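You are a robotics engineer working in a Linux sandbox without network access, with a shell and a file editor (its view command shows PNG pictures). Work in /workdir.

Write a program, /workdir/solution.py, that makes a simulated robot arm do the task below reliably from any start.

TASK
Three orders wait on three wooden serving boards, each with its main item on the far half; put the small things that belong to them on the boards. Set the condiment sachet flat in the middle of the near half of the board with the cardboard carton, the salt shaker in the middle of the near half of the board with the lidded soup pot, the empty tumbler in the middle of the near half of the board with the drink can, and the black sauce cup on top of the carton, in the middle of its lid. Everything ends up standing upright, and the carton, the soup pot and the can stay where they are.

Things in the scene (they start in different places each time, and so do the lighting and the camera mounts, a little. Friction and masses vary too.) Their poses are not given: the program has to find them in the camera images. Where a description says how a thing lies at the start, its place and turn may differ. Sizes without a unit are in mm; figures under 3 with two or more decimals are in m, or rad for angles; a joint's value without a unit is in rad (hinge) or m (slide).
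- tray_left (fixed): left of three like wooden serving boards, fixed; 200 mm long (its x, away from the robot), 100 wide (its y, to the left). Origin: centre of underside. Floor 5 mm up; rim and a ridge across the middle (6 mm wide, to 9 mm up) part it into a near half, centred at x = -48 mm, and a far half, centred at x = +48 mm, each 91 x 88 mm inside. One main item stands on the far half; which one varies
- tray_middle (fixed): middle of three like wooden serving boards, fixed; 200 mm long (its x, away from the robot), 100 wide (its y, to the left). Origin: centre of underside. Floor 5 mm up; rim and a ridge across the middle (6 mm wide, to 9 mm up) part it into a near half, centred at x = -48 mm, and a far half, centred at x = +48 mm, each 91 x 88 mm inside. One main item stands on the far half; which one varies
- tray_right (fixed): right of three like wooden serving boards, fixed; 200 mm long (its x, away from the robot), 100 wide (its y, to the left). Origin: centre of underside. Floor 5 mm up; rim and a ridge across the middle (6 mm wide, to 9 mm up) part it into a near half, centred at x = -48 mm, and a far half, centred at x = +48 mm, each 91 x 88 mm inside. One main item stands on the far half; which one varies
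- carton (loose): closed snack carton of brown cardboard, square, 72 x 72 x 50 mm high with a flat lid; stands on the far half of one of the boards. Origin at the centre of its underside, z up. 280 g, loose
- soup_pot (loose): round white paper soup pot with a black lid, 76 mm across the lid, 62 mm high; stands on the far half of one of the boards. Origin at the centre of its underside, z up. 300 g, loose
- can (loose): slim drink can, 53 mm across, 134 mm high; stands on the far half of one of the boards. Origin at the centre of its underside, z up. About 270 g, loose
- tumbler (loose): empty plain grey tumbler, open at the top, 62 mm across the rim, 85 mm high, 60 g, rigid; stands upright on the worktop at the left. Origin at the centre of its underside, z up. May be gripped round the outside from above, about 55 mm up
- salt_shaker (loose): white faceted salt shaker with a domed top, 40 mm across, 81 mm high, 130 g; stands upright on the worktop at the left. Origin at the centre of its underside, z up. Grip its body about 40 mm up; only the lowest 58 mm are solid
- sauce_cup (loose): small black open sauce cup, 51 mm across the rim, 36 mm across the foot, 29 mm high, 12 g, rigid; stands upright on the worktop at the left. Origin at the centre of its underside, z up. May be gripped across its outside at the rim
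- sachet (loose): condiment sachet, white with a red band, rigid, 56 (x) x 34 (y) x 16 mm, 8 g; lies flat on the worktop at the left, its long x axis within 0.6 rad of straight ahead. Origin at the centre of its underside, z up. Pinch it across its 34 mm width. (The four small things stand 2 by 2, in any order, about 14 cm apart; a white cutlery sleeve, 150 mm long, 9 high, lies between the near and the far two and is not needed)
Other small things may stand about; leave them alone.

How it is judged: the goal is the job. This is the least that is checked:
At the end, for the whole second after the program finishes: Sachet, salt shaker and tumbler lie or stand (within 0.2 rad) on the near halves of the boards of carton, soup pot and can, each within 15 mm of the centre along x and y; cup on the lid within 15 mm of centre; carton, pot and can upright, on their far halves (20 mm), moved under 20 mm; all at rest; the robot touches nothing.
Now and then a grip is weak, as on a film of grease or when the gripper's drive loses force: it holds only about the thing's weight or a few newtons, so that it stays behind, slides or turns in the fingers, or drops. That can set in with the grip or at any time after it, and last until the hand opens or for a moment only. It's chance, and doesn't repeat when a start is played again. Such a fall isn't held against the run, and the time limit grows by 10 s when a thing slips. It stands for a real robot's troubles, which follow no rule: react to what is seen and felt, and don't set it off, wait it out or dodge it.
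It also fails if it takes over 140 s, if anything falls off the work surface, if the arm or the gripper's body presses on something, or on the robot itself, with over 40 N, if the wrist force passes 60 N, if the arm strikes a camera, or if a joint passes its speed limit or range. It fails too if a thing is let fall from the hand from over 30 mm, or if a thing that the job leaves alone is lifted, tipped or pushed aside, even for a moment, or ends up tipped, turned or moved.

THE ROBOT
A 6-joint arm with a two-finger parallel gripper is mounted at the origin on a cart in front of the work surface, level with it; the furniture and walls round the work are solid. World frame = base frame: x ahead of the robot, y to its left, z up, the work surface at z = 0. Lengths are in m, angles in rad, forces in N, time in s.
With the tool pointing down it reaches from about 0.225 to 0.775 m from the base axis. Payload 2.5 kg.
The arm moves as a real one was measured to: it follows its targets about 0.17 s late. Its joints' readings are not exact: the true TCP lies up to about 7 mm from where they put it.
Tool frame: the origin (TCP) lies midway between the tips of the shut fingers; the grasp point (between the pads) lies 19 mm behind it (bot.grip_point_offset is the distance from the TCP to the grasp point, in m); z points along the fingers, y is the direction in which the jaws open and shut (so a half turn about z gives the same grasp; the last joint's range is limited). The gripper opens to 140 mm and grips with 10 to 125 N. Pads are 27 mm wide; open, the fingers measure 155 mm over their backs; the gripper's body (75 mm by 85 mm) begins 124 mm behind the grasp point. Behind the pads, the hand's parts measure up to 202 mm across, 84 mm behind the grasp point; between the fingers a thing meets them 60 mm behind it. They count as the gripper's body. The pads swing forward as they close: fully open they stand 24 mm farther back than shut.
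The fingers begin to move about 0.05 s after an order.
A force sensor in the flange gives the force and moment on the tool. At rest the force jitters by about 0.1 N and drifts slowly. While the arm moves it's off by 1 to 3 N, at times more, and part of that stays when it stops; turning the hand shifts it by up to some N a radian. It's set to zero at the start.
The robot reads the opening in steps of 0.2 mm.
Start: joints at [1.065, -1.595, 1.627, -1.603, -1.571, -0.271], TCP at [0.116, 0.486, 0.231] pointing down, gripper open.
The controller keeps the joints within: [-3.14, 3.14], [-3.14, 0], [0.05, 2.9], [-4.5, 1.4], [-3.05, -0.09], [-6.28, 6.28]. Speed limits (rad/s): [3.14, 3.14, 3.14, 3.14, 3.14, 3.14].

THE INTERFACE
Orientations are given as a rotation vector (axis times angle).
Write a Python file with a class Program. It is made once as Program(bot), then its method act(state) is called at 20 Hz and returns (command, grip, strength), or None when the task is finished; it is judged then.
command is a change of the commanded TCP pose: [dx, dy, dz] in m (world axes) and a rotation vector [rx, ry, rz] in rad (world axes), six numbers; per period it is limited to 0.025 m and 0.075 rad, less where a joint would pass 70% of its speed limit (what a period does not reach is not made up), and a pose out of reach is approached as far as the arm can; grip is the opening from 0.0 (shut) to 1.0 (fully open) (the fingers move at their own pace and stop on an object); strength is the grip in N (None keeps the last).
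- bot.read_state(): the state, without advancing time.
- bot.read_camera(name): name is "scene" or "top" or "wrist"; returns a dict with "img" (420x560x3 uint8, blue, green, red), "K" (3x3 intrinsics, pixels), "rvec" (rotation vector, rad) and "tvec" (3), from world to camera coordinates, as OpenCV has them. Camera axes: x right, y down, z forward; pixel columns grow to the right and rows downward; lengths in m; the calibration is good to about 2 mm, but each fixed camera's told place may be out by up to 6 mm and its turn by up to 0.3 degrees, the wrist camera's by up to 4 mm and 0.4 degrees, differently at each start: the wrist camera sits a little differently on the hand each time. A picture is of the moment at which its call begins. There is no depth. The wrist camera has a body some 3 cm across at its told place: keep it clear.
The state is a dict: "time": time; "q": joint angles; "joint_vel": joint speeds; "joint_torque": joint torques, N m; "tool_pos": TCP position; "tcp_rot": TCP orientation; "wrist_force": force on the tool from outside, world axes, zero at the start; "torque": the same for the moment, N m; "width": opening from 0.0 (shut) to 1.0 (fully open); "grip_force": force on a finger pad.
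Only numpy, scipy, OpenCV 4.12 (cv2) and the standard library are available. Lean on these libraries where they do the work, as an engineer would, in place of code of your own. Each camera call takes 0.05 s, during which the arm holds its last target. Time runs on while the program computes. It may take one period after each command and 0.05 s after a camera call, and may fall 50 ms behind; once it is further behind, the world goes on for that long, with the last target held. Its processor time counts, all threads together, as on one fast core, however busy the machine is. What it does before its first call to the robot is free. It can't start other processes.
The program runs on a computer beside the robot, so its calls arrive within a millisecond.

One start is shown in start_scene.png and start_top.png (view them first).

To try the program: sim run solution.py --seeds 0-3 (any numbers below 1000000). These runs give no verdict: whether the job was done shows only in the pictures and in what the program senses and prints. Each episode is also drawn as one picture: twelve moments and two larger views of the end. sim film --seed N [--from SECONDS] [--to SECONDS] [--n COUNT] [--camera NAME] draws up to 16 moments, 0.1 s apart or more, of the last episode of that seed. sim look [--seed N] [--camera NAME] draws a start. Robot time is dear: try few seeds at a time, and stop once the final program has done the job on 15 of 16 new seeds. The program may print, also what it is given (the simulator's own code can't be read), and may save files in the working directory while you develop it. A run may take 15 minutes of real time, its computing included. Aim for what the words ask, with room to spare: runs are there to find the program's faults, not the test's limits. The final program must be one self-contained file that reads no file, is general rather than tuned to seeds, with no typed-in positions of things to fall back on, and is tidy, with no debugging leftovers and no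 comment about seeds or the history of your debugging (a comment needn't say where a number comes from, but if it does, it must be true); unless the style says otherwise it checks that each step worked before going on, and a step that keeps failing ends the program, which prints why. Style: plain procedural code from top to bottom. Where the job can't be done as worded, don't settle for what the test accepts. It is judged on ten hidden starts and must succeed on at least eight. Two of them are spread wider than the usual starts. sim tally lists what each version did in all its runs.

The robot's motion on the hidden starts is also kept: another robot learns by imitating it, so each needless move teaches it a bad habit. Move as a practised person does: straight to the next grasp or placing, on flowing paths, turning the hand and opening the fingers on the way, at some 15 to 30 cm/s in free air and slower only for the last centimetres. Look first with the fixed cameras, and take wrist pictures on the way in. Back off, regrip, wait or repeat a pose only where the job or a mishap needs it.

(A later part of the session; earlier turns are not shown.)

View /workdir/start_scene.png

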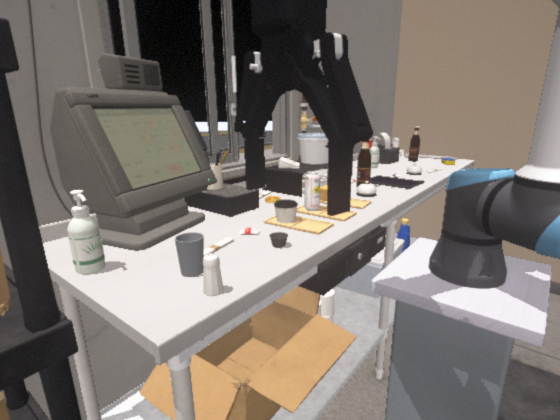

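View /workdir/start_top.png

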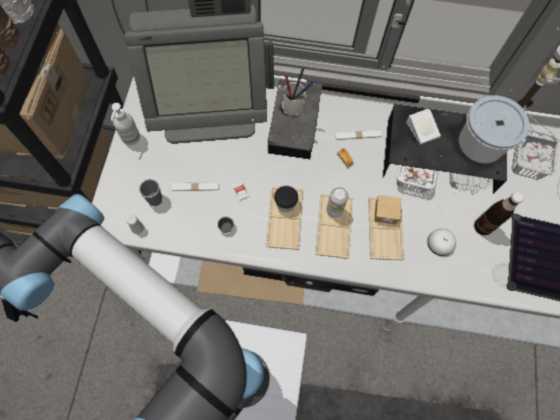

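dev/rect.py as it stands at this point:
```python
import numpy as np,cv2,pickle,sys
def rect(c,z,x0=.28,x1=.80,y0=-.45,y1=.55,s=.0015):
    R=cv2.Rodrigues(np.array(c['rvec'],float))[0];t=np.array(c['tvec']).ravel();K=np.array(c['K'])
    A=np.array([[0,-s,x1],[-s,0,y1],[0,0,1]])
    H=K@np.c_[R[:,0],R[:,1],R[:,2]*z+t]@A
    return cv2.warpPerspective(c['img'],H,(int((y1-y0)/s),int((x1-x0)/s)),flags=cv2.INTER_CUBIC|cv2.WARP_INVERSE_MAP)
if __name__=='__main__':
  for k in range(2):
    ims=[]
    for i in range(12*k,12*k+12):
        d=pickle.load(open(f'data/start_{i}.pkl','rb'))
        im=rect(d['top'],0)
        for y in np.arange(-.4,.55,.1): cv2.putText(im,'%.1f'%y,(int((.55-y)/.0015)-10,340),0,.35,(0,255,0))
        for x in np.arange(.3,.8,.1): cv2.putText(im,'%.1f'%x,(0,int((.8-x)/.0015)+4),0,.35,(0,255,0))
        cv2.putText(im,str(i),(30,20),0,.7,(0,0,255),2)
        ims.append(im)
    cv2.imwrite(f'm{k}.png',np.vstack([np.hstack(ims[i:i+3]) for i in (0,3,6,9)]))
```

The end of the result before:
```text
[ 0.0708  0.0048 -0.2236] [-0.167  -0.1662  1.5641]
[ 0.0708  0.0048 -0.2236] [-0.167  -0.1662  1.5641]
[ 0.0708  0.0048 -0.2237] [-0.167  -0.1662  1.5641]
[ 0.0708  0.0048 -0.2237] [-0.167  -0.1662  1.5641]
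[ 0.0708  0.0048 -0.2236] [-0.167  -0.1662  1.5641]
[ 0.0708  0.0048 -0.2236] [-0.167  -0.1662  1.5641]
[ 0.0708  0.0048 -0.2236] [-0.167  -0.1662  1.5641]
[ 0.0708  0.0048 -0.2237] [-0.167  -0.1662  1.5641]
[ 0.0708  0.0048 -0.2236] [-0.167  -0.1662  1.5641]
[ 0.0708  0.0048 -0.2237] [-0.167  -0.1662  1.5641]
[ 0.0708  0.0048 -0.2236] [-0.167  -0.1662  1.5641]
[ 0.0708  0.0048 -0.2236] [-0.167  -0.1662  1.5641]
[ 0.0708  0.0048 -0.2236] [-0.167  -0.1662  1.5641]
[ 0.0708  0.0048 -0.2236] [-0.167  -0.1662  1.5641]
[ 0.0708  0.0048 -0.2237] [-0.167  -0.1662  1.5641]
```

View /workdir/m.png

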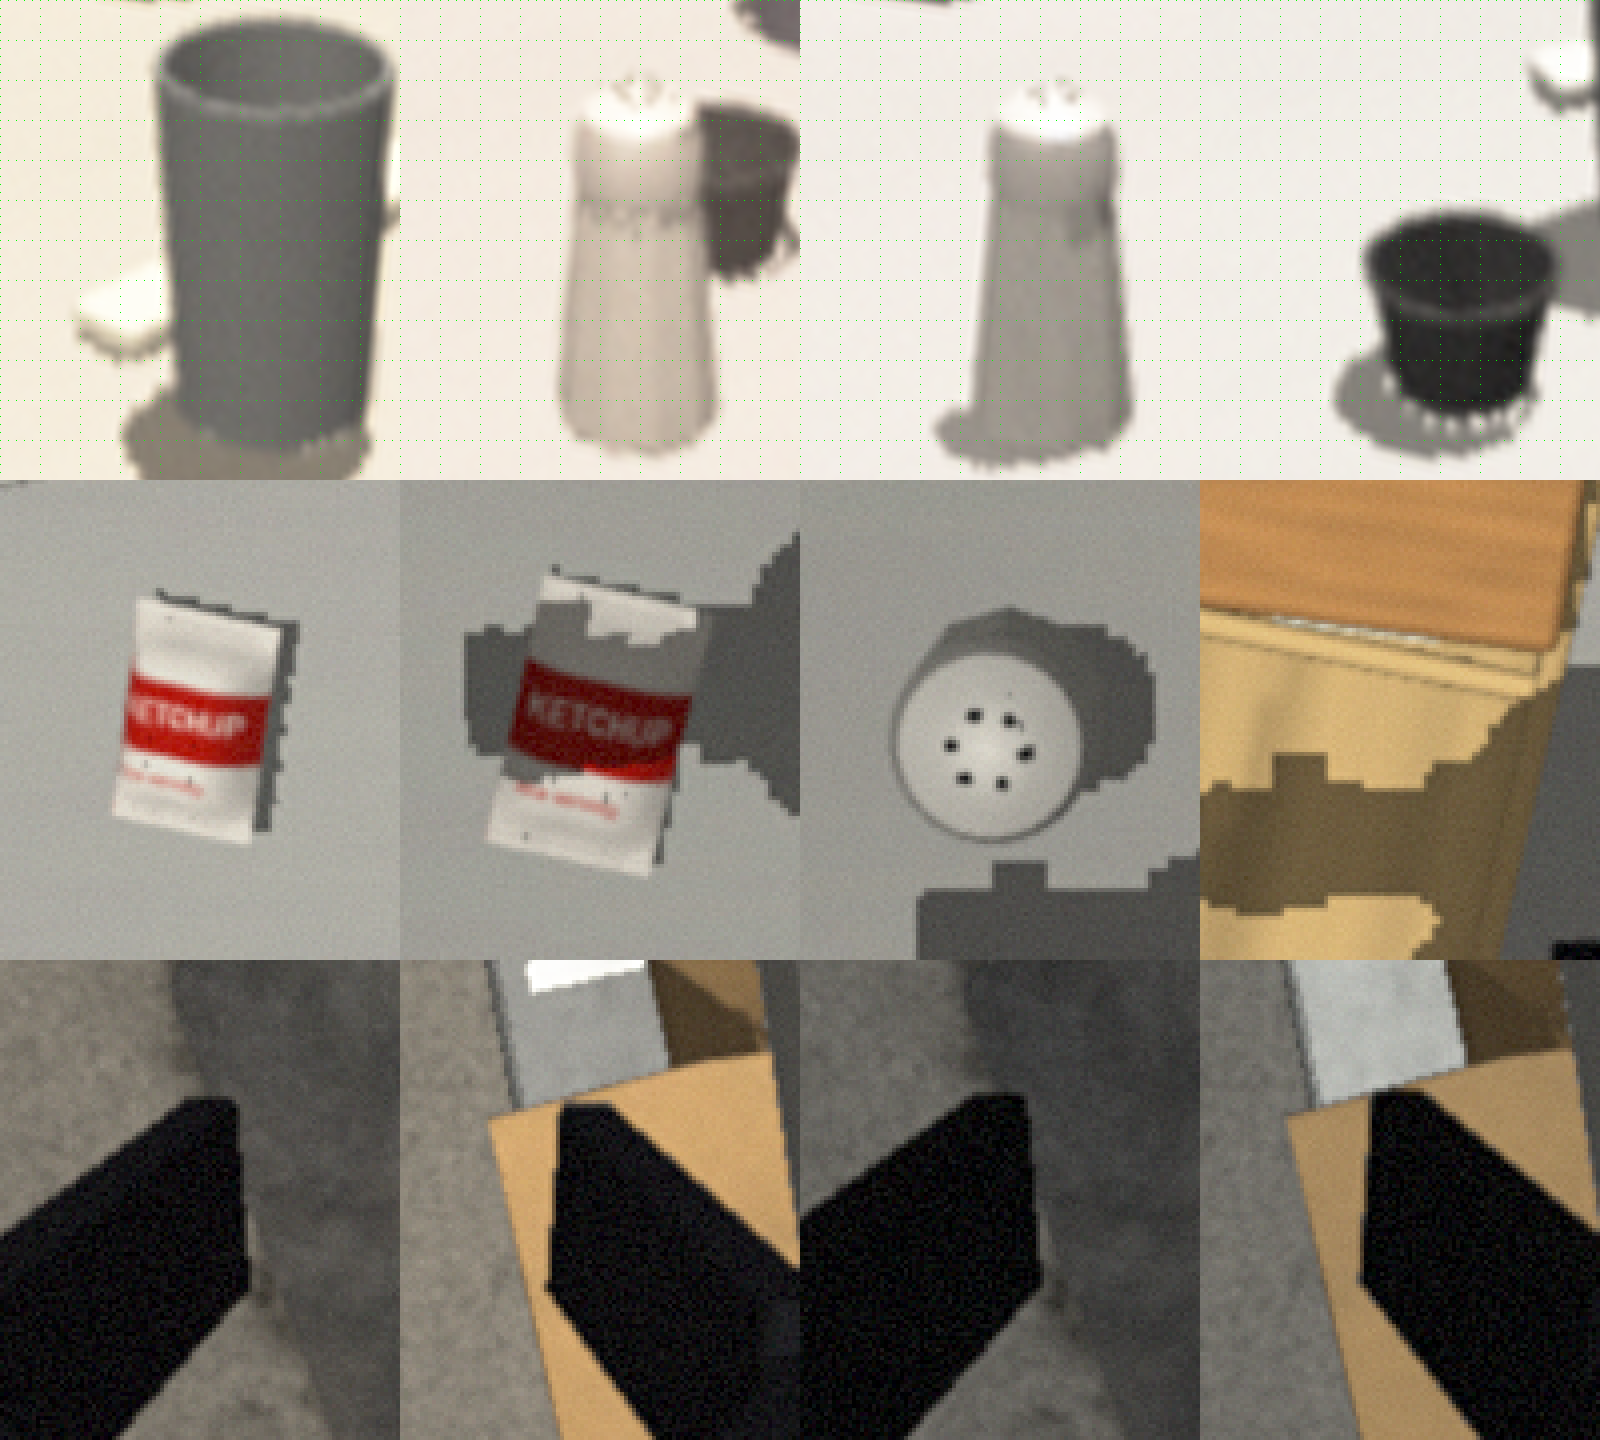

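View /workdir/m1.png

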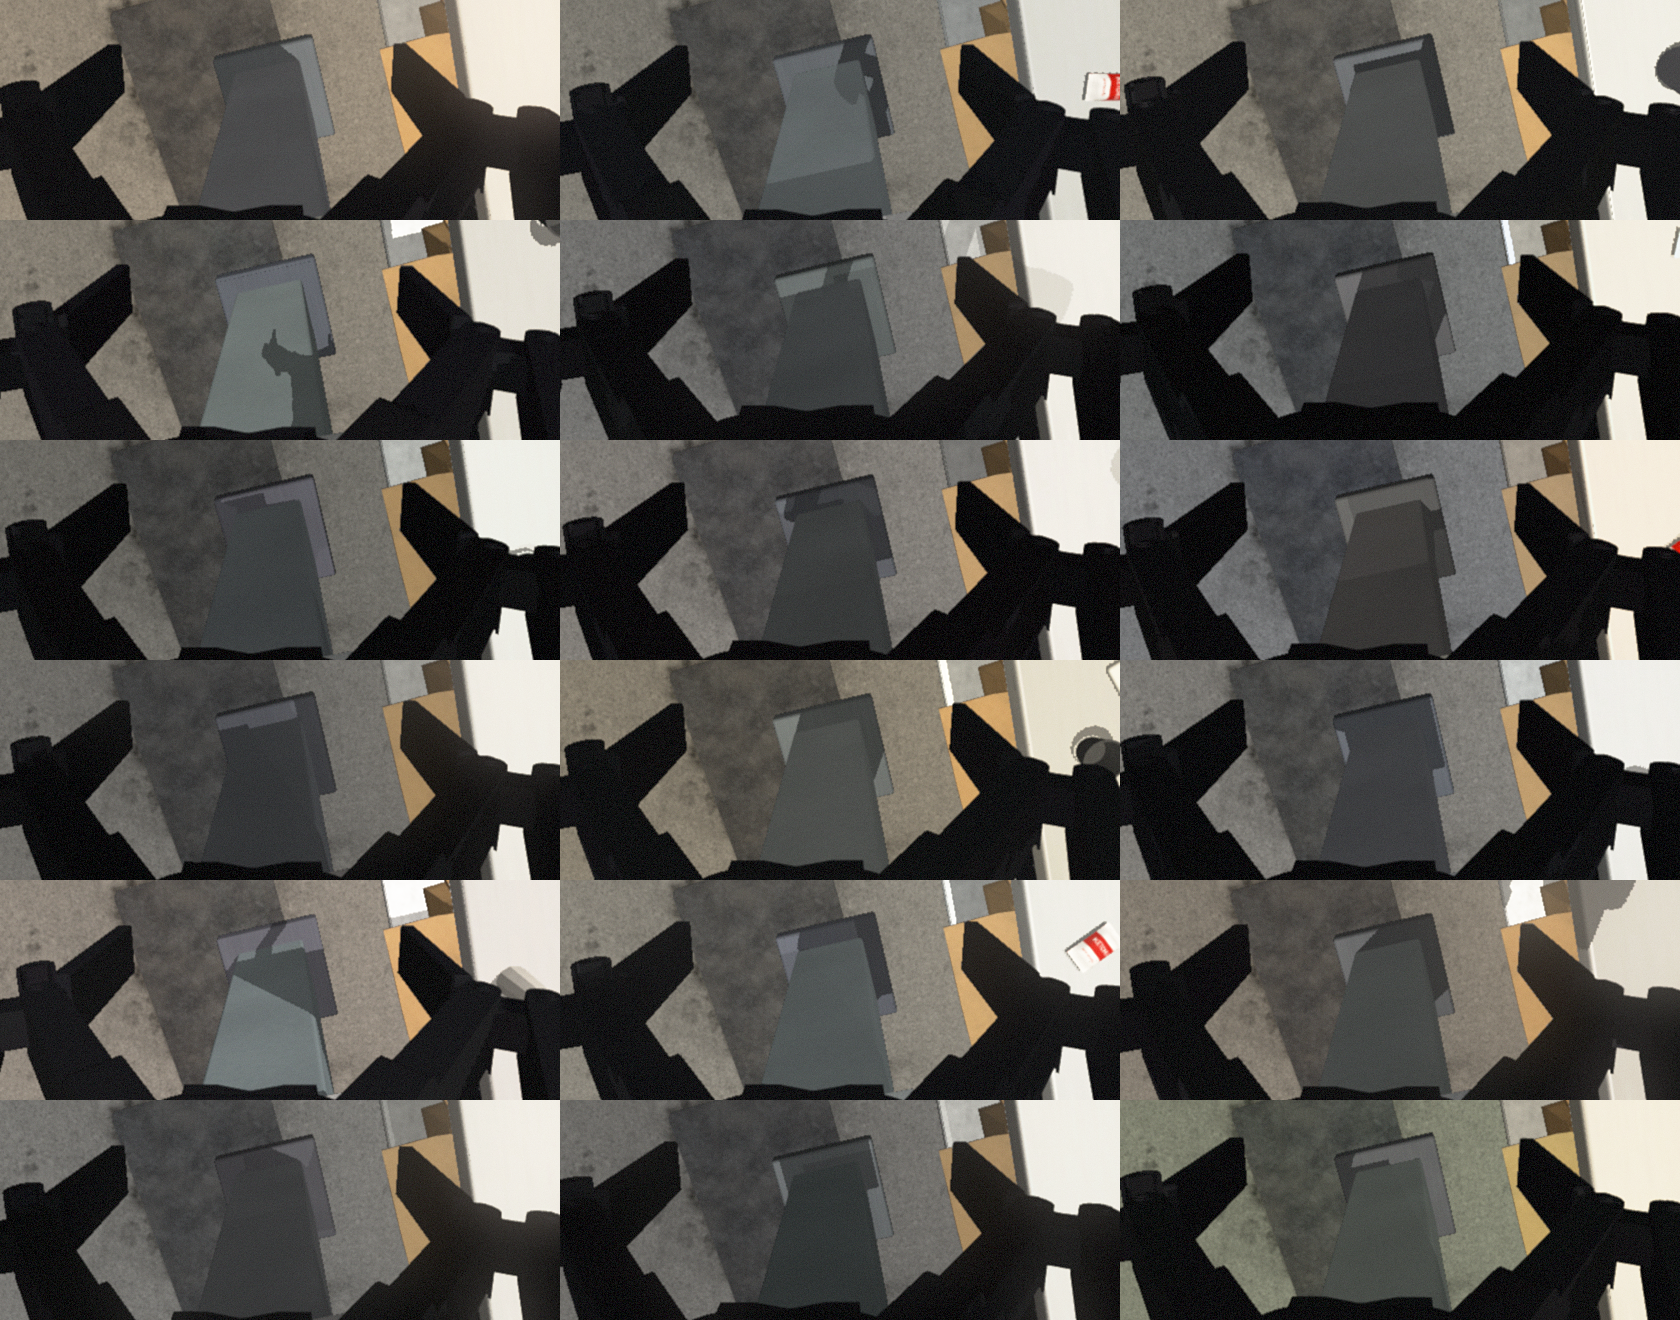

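```bash
cd /workdir; cat > dev/p1_vision.py <<'E'
"""Puts the sachet, salt shaker, tumbler and sauce cup on their serving boards.

The two fixed cameras give a first place for everything, by fitting the outlines
of the known shapes to the edges in the pictures. The wrist camera refines each
place on the way in. The job itself is the generator `job` at the end of the
file: every `yield` is one control period.
"""
from types import SimpleNamespace as Record

import cv2
import numpy as np
from scipy import ndimage, optimize
from scipy.interpolate import BSpline
from scipy.spatial.transform import Rotation

cv2.setNumThreads(1)

# ---------------------------------------------------------------- sizes (m)

UP = np.array([0.0, 0.0, 1.0])
BOARD = (0.200, 0.100, 0.009)
BOARD_FLOOR = 0.005
BOARD_HALF = 0.048                  # from a board's centre to the middle of a half
CARTON = (0.072, 0.072, 0.050)
SACHET = (0.056, 0.034, 0.016)
SLEEVE = (0.150, 0.024, 0.009)
PROFILE = {                         # (height, radius) pairs of the round things
    "tumbler": [(0, 0.025), (0.085, 0.031)],
    "cup": [(0, 0.018), (0.029, 0.0255)],
    "shaker": [(0, 0.020), (0.058, 0.0155), (0.073, 0.016), (0.081, 0.006)],
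    "pot": [(0, 0.032), (0.062, 0.038)],
    "can": [(0, 0.0265), (0.134, 0.0265)],
}
WORK_X, WORK_Y = (0.33, 0.75), (-0.52, 0.56)    # the part of the worktop that is searched
REACH = 0.765


class Failure(Exception):
    """A step that cannot be made to work; ends the program."""


# ---------------------------------------------------------------- geometry

def unit(v):
    return v / (np.linalg.norm(v, axis=-1, keepdims=True) + 1e-12)


def wrap(angle, period=2 * np.pi):
    return (angle + period / 2) % period - period / 2


def heading(yaw):
    return np.stack([np.cos(yaw), np.sin(yaw), np.zeros_like(yaw)], -1)


def grid(*axes):
    return np.stack(np.meshgrid(*axes, indexing="ij"), -1).reshape(-1, len(axes))


def span(half, step):
    n = round(half / step)
    return np.arange(-n, n + 1) * step


def strokes(corners, step):
    """A polyline cut into short segments, shape (n, 2, 3)."""
    corners = np.asarray(corners, float)
    points = [np.linspace(a, b, max(1, round(np.linalg.norm(b - a) / step)), endpoint=False)
              for a, b in zip(corners[:-1], corners[1:])]
    points = np.vstack(points + [corners[-1:]])
    return np.stack([points[:-1], points[1:]], 1)


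def rectangle(length, width, z, step):
    corners = [(1, 1), (-1, 1), (-1, -1), (1, -1), (1, 1)]
    return strokes([(a * length / 2, b * width / 2, z) for a, b in corners], step)


def ring(z, radius, start, stop, step):
    angles = np.linspace(start, stop, max(4, round(radius * (stop - start) / step)) + 1)
    return strokes(heading(angles) * radius + z * UP, 1.0)


def round_outline(name, step):
    """Edges of a standing round thing, anticlockwise, for a viewer on its -x side."""
    profile = PROFILE[name]
    rim = profile[2] if name == "shaker" else profile[-1]
    side = [p for p in profile if p[0] <= rim[0]]
    return np.vstack([ring(*rim, -np.pi / 2, np.pi / 2, step),
                      ring(*profile[0], np.pi / 2, 3 * np.pi / 2, step),
                      strokes([(0, -r, z) for z, r in side], step),
                      strokes([(0, r, z) for z, r in side[::-1]], step),
                      ring(*rim, np.pi / 2, 3 * np.pi / 2, step)])


def posed(points, place, yaw):
    """Model points put at each of the places, turned about the vertical."""
    place, yaw = np.atleast_2d(place), np.atleast_1d(yaw)
    c, s = (f(yaw).astype(np.float32)[:, None] for f in (np.cos, np.sin))
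    x, y, z = np.reshape(points, (-1, 3)).T.astype(np.float32)
    px, py, pz = place.T.astype(np.float32)[:, :, None]
    world = np.stack(np.broadcast_arrays(c * x - s * y + px, s * x + c * y + py, z + pz), -1)
    return world.reshape((-1,) + np.shape(points))


# ---------------------------------------------------------------- pictures

def make_view(shot):
    rot = cv2.Rodrigues(np.asarray(shot["rvec"], float))[0]
    return Record(img=shot["img"], K=np.asarray(shot["K"], float), rot=rot,
                  eye=-rot.T @ np.ravel(shot["tvec"]),
                  free=np.ones(shot["img"].shape[:2], np.float32))


def project(view, points):
    points = np.asarray(points, np.float32)
    matrix = view.K @ np.c_[view.rot, -view.rot @ view.eye]
    return cv2.perspectiveTransform(points.reshape(-1, 1, 3), matrix).reshape(points.shape[:-1] + (2,))


def unproject(view, pixels, z):
    pixels = np.asarray(pixels, float)
    rays = np.concatenate([pixels, np.ones_like(pixels[..., :1])], -1) @ np.linalg.inv(view.K).T @ view.rot
    return view.eye + rays * (z - view.eye[2]) / rays[..., 2:]


def sample(image, pixels):
    """Values of an image at an (n, m, 2) array of pixels; zero outside it."""
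    pixels = np.ascontiguousarray(pixels, np.float32)
    return np.concatenate([cv2.remap(image, pixels[i:i + 30000], None, cv2.INTER_LINEAR)
                           for i in range(0, len(pixels), 30000)])


def cover(view, points, margin):
    """Marks the picture of a convex body as not to be used for other things."""
    hull = cv2.convexHull(project(view, points).reshape(-1, 2)).round().astype(np.int32)
    cv2.fillConvexPoly(view.free, hull, 0)
    cv2.polylines(view.free, [hull], True, 0, 2 * margin + 1)


def channel(view, kind):
    """Log brightness, or a log colour ratio, which shadows hardly change."""
    weights = {"light": (1 / 3, 1 / 3, 1 / 3), "warm": (-1, 0.5, 0.5), "red": (0, -1, 1)}[kind]
    logs = cv2.LUT(view.img, np.log(np.arange(256, dtype=np.float32) + 20))
    return cv2.transform(logs, np.float32([weights]))


def edge_field(view, kind, floor, blur=0.8):
    """Gradient scaled so that any edge well above `floor` has a crest near one."""
    image = cv2.GaussianBlur(channel(view, kind), (0, 0), blur)
    gx, gy = cv2.Scharr(image, -1, 1, 0, scale=1 / 32), cv2.Scharr(image, -1, 0, 1, scale=1 / 32)
    scale = view.free / (cv2.dilate(cv2.magnitude(gx, gy), np.ones((3, 3))) + floor)
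    return cv2.merge([gx * scale, gy * scale])


def edge_score(view, field, segments, sign=0):
    """How well each of n outlines (n, m, 2, 3) lies on edges, from about 0 to 1.

    sign is +1 if the inside must have the higher value, -1 if the lower, 0 for either.
    """
    ends = project(view, segments)
    along = ends[:, :, 1] - ends[:, :, 0]
    g = sample(field, (ends[:, :, 0] + ends[:, :, 1]) / 2)
    across = g[..., 0] * along[..., 1] - g[..., 1] * along[..., 0]
    skew = np.abs(g[..., 0] * along[..., 0] + g[..., 1] * along[..., 1])
    fit = np.where(sign == 0, np.abs(across), sign * across) - 0.7 * skew
    return fit.sum(1) / np.hypot(along[..., 0], along[..., 1]).sum(1)


def climb(score, start, reach, step, rounds=3):
    """Best parameters and score on a grid round `start`, then on ever finer ones."""
    best, step = np.asarray(start, float), np.asarray(step, float)
    offsets = grid(*map(span, reach, step))
    for _ in range(rounds):
        scores = score(best + offsets)
        best = best + offsets[scores.argmax()]
        step = step / 2.5
        offsets = grid(*[span(2 * s, s) for s in step])
    return best, scores.max()


def at_height(xy, z):
    return np.c_[xy[:, :2], np.full(len(xy), z)]


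def facing(view, places):
    return np.arctan2(places[:, 1] - view.eye[1], places[:, 0] - view.eye[0])


def round_score(view, field, name, places, step):
    return edge_score(view, field, posed(round_outline(name, step), places, facing(view, places)))


def body_points(name):
    return np.vstack([ring(z, r, 0, 2 * np.pi, 0.008)[:, 0] for z, r in PROFILE[name]])


def blobs(mask, smallest):
    """Pixel lists (column, row) of the connected patches of a mask, largest first."""
    count, labels, stats, _ = cv2.connectedComponentsWithStats(mask.astype(np.uint8))
    order = [i for i in np.argsort(-stats[:, 4]) if i and stats[i, 4] >= smallest]
    return [cv2.findNonZero((labels == i).astype(np.uint8))[:, 0] for i in order]


def work_mask(view):
    mask = np.zeros(view.free.shape, np.uint8)
    corners = project(view, grid(WORK_X, WORK_Y, [0]))
    return cv2.fillConvexPoly(mask, cv2.convexHull(corners).astype(np.int32), 1) > 0


# ---------------------------------------------------------------- first look, fixed cameras

def find_boards(top):
    """The three boards, by the main item that stands on each."""
    warm, light = channel(top, "warm"), channel(top, "light")
    area = work_mask(top)
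    warm -= np.median(warm[area])
    field = edge_field(top, "warm", 0.02)
    outline = rectangle(*BOARD[:2], 0.006, 0.012)
    boards = []
    for pixels in blobs(area & (cv2.GaussianBlur(warm, (0, 0), 1) > 0.10), 600)[:5]:
        points = unproject(top, pixels, BOARD_FLOOR)
        near = points[points[:, 0] < points[:, 0].min() + 0.09].mean(0)
        (x, y, yaw), score = climb(
            lambda p: edge_score(top, field, posed(outline, at_height(p, 0), p[:, 2]), 1),
            (near[0] + BOARD_HALF, near[1], 0), (0.024, 0.028, 0.48), (0.004, 0.004, 0.06))
        boards.append(Record(place=np.array([x, y, 0]), yaw=yaw, score=score))
    boards = sorted(boards, key=lambda b: -b.score)[:3]
    if len(boards) < 3 or boards[2].score < 0.25:
        raise Failure("the three boards are not to be seen")

    def lid(image, board, height):
        patch = grid(span(0.012, 0.004), span(0.012, 0.004), [BOARD_FLOOR + height])
        return np.median(sample(image, project(top, posed(patch, half(board, 1), 0))))

    boards.sort(key=lambda b: lid(light, b, PROFILE["pot"][-1][0]))
    can, carton = sorted(boards[1:], key=lambda b: lid(warm, b, CARTON[2]))
    return {"pot": boards[0], "can": can, "carton": carton}


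def half(board, side):
    """Middle of the near (-1) or far (+1) half of a board, at worktop level."""
    return board.place + side * BOARD_HALF * heading(board.yaw)


def free_spots(boards, step):
    """Where a small thing may stand: within reach, on the worktop left of the boards."""
    xs, ys = np.arange(*WORK_X, step), np.arange(min(b.place[1] for b in boards.values()), WORK_Y[1], step)
    places = grid(xs, ys, [0])
    left = max(boards.values(), key=lambda b: b.place[1])
    offset = places - left.place
    beside = offset @ heading(left.yaw + np.pi / 2) > BOARD[1] / 2 + 0.015
    behind = (offset @ heading(left.yaw) > BOARD[0] / 2 + 0.015) & (offset[:, 1] > -BOARD[1] / 2)
    return places, (beside | behind) & (np.linalg.norm(places, axis=1) < REACH), (len(xs), len(ys))


def find_flat(top, name, boards, taken):
    """The sachet or the sleeve: a white strip with a coloured band across its middle."""
    size, band, kind = {"sachet": (SACHET, 0.020, "red"), "sleeve": (SLEEVE, 0.022, "warm")}[name]
    colour = channel(top, kind)
    colour = cv2.GaussianBlur(colour - np.median(colour[work_mask(top)]), (0, 0), 1.5) * top.free
    places, allowed, _ = free_spots(boards, 0.003)
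    for place, radius in taken:
        allowed &= np.linalg.norm(places - place, axis=1) > radius + 0.015
    places = places[allowed]

    def tint(offset):
        return sample(colour, project(top, places + offset + size[2] * UP)[:, None])[:, 0]

    around = np.max([tint(0.03 * heading(a)) for a in np.arange(8) * np.pi / 4], 0)
    contrast = tint(0) - np.maximum(around, 0) * (name == "sleeve")
    if contrast.max() < (0.3 if name == "sachet" else 0.05):
        return None
    light, tinted = edge_field(top, "light", 0.015), edge_field(top, kind, 0.03)
    outline, stripe = rectangle(*size[:2], 0.008, 0.008), rectangle(band, size[1], 0.6 * size[2] + 0.003, 0.005)

    def score(p):
        return (edge_score(top, light, posed(outline, at_height(p, 0), p[:, 2]), 1)
                + edge_score(top, tinted, posed(stripe, at_height(p, 0), p[:, 2]), 1))

    start = (*places[contrast.argmax(), :2], 0)
    (x, y, yaw), _ = climb(score, start, (0.006, 0.006, np.pi / 2), (0.002, 0.002, 0.05))
    return Record(name=name, place=np.array([x, y, 0]), yaw=wrap(yaw, np.pi))


def find_round(top, scene, name, boards, taken):
    """Places of a standing round thing on which both fixed cameras agree, best first."""
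    places, allowed, shape = free_spots(boards, 0.003)
    for place, radius in taken:
        allowed &= np.linalg.norm(places - place, axis=1) > radius + PROFILE[name][0][1]
    spots = places[allowed]
    height, radius = PROFILE[name][-1]
    core = np.array([(0, a * radius, b * height) for a in (-0.6, 0, 0.6) for b in (0.1, 0.5, 1.0)])
    maps = []
    for view in (top, scene):
        score = round_score(view, edge_field(view, "light", 0.015), name, spots, 0.009)
        light = channel(view, "light")
        table = np.median(sample(light, project(view, spots[::7])[:, None]))
        pixels = project(view, posed(core, spots, facing(view, spots)))
        dark = sample((table - light) * view.free, pixels)
        if name == "shaker":
            score -= np.clip(dark - 0.6, 0, 0.5).mean(1)
        else:
            score += 0.5 * np.clip(dark / 0.6, 0, 1).mean(1)
        maps.append(np.full(len(places), -1.0))
        maps[-1][allowed] = score
    # The cameras' calibrations differ, so the side view may agree a little way off.
    total = maps[0].reshape(shape) + ndimage.maximum_filter(maps[1].reshape(shape), 9)
    peaks = np.flatnonzero((total == ndimage.maximum_filter(total, 17)).ravel() & allowed)
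    peaks = peaks[np.argsort(-total.ravel()[peaks])][:3]
    nearby = np.abs(places - places[peaks[0]]).max(1) < 0.0125
    side_place = places[nearby][maps[1][nearby].argmax()]
    cover(top, body_points(name) + places[peaks[0]], 1)
    cover(scene, body_points(name) + side_place, 1)
    return Record(name=name, place=places[peaks[0]], yaw=0.0, others=list(places[peaks[1:]]),
                  scores=total.ravel()[peaks])


def first_look(top, scene):
    boards = find_boards(top)
    things, taken = {}, []
    for name in ("tumbler", "cup", "sachet", "sleeve", "shaker"):
        if name in PROFILE:
            thing = find_round(top, scene, name, boards, taken)
            taken.append((thing.place, PROFILE[name][-1][1]))
        else:
            thing = find_flat(top, name, boards, taken)
            if thing is None:
                if name == "sachet":
                    raise Failure("the sachet is not to be seen")
                continue
            size = SACHET if name == "sachet" else SLEEVE
            taken += [(thing.place + d * heading(thing.yaw), size[1] / 2)
                      for d in span(size[0] / 2 - 0.01, 0.015)]
        things[name] = thing
    return boards, things
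E
cat > dev/t_first.py <<'E'
import sys,pickle,time,glob
exec(open('dev/p1_vision.py').read())
sys.path.insert(0,'dev')
from rect import rect
def draw(view,im,seg,col,k=3):
    for a,b in (project(view,seg.reshape(-1,2,3))+.5)*k: cv2.line(im,tuple(np.int32(a*16)),tuple(np.int32(b*16)),col,1,cv2.LINE_AA,4)
ims=[]
for i in range(int(sys.argv[1]),int(sys.argv[2])):
    d=pickle.load(open(f'data/start_{i}.pkl','rb'))
    top,scene=make_view(d['top']),make_view(d['scene'])
    t=time.process_time(); boards,things=first_look(top,scene); t=time.process_time()-t
    print(i,'%.2fs'%t,[round(float(b.score),2) for b in boards.values()],{n:things[n].scores.round(2).tolist() for n in ('tumbler','cup','shaker')})
    im=cv2.resize(top.img,None,fx=2,fy=2,interpolation=cv2.INTER_CUBIC)
    for n,b in boards.items():
        draw(top,im,posed(rectangle(*BOARD,1),b.place,b.yaw),(255,0,0),2); cv2.putText(im,n,tuple(np.int32(project(top,half(b,-1))*2-[20,0])),0,.5,(255,0,0))
    for n,t in things.items():
        if n in PROFILE: draw(top,im,posed(round_outline(n,.005),t.place,facing(top,t.place[None])),{'tumbler':(0,255,0),'cup':(0,255,255),'shaker':(0,0,255)}[n],2)
        else: draw(top,im,posed(rectangle(*(SACHET if n=='sachet' else SLEEVE)[:2],.008,1),t.place,t.yaw),(255,0,255),2)
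    im=im[270:590,200:860].copy(); cv2.putText(im,str(i),(5,20),0,.7,(0,0,255),2); ims.append(im)
ims+=[ims[0]*0]*(-len(ims)%12)
for k in range(len(ims)//12): cv2.imwrite(f'm{k}.png',np.vstack([np.hstack(ims[12*k+i:12*k+i+3]) for i in (0,3,6,9)]))
E
python3 dev/t_first.py 0 24
```

View /workdir/m0.png

View /workdir/m1.png

```text
0 0.76s [0.52, 0.61, 0.71] {'tumbler': [2.11, 1.39, 1.33], 'cup': [2.2, 1.43, 1.43], 'shaker': [0.94, 0.38, 0.32]}
1 0.43s [0.61, 0.62, 0.7] {'tumbler': [2.07, 1.07, 1.07], 'cup': [2.23, 1.29, 1.06], 'shaker': [0.89, 0.36, 0.32]}
2 0.55s [0.61, 0.63, 0.69] {'tumbler': [2.25, 1.34, 1.16], 'cup': [2.14, 1.4, 1.29], 'shaker': [1.03, 0.39, 0.37]}
3 0.42s [0.59, 0.56, 0.62] {'tumbler': [1.87, 1.29, 1.16], 'cup': [2.14, 1.03, 1.02], 'shaker': [0.7, 0.49, 0.49]}
4 0.47s [0.56, 0.55, 0.6] {'tumbler': [2.1, 1.23, 1.16], 'cup': [1.44, 1.35, 1.31], 'shaker': [1.05, 0.44, 0.34]}
5 0.70s [0.54, 0.59, 0.62] {'tumbler': [2.12, 1.51, 1.34], 'cup': [2.28, 1.54, 1.47], 'shaker': [1.01, 0.38, 0.34]}
6 0.43s [0.59, 0.59, 0.68] {'tumbler': [2.31, 1.13, 1.03], 'cup': [2.26, 1.16, 1.14], 'shaker': [0.94, 0.35, 0.34]}
7 0.59s [0.59, 0.58, 0.68] {'tumbler': [2.25, 1.54, 1.37], 'cup': [1.5, 1.46, 1.36], 'shaker': [1.07, 0.44, 0.37]}
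8 0.52s [0.57, 0.58, 0.66] {'tumbler': [2.1, 1.3, 1.0], 'cup': [1.74, 1.38, 1.36], 'shaker': [0.74, 0.43, 0.33]}
9 0.40s [0.54, 0.59, 0.6] {'tumbler': [1.94, 1.27, 1.2], 'cup': [2.16, 1.36, 1.1], 'shaker': [0.86, 0.39, 0.3]}
10 0.60s [0.61, 0.61, 0.67] {'tumbler': [2.01, 1.4, 1.3], 'cup': [2.31, 1.43, 1.09], 'shaker': [0.9, 0.4, 0.31]}
11 0.54s [0.6, 0.6, 0.7] {'tumbler': [2.24, 1.34, 1.25], 'cup': [2.32, 1.59, 1.51], 'shaker': [1.12, 0.36, 0.25]}
12 0.58s [0.57, 0.63, 0.63] {'tumbler': [2.16, 1.36, 1.35], 'cup': [2.27, 1.4, 1.4], 'shaker': [0.81, 0.48, 0.44]}
13 0.49s [0.61, 0.6, 0.65] {'tumbler': [2.2, 1.35, 1.09], 'cup': [2.25, 1.25, 1.1], 'shaker': [0.86, 0.37, 0.32]}
14 0.61s [0.6, 0.61, 0.67] {'tumbler': [2.14, 1.41, 1.32], 'cup': [2.34, 1.43, 1.27], 'shaker': [0.91, 0.36, 0.36]}
15 0.61s [0.56, 0.59, 0.62] {'tumbler': [2.06, 1.44, 1.2], 'cup': [2.17, 1.65, 1.35], 'shaker': [0.99, 0.33, 0.33]}
16 0.67s [0.57, 0.59, 0.66] {'tumbler': [2.02, 1.52, 1.36], 'cup': [2.2, 1.49, 1.39], 'shaker': [1.04, 0.38, 0.33]}
17 0.61s [0.6, 0.6, 0.67] {'tumbler': [2.11, 1.31, 1.3], 'cup': [2.17, 1.37, 1.34], 'shaker': [0.92, 0.39, 0.37]}
18 0.59s [0.61, 0.63, 0.68] {'tumbler': [2.02, 1.32, 1.27], 'cup': [1.83, 1.48, 1.24], 'shaker': [0.83, 0.43, 0.41]}
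19 0.54s [0.6, 0.61, 0.68] {'tumbler': [2.04, 1.36, 1.28], 'cup': [1.89, 1.45, 1.38], 'shaker': [0.85, 0.36, 0.33]}
20 0.71s [0.59, 0.55, 0.62] {'tumbler': [2.09, 1.39, 1.28], 'cup': [2.16, 1.38, 1.32], 'shaker': [0.56, 0.53, 0.41]}
21 0.45s [0.6, 0.58, 0.64] {'tumbler': [2.23, 1.3, 1.0], 'cup': [2.26, 1.33, 1.26], 'shaker': [0.94, 0.37, 0.36]}
22 0.59s [0.52, 0.53, 0.6] {'tumbler': [2.18, 1.46, 1.36], 'cup': [2.21, 1.48, 1.47], 'shaker': [1.05, 0.38, 0.35]}
23 0.44s [0.59, 0.61, 0.7] {'tumbler': [2.14, 1.11, 1.06], 'cup': [1.29, 1.29, 1.27], 'shaker': [0.79, 0.54, 0.5]}
```

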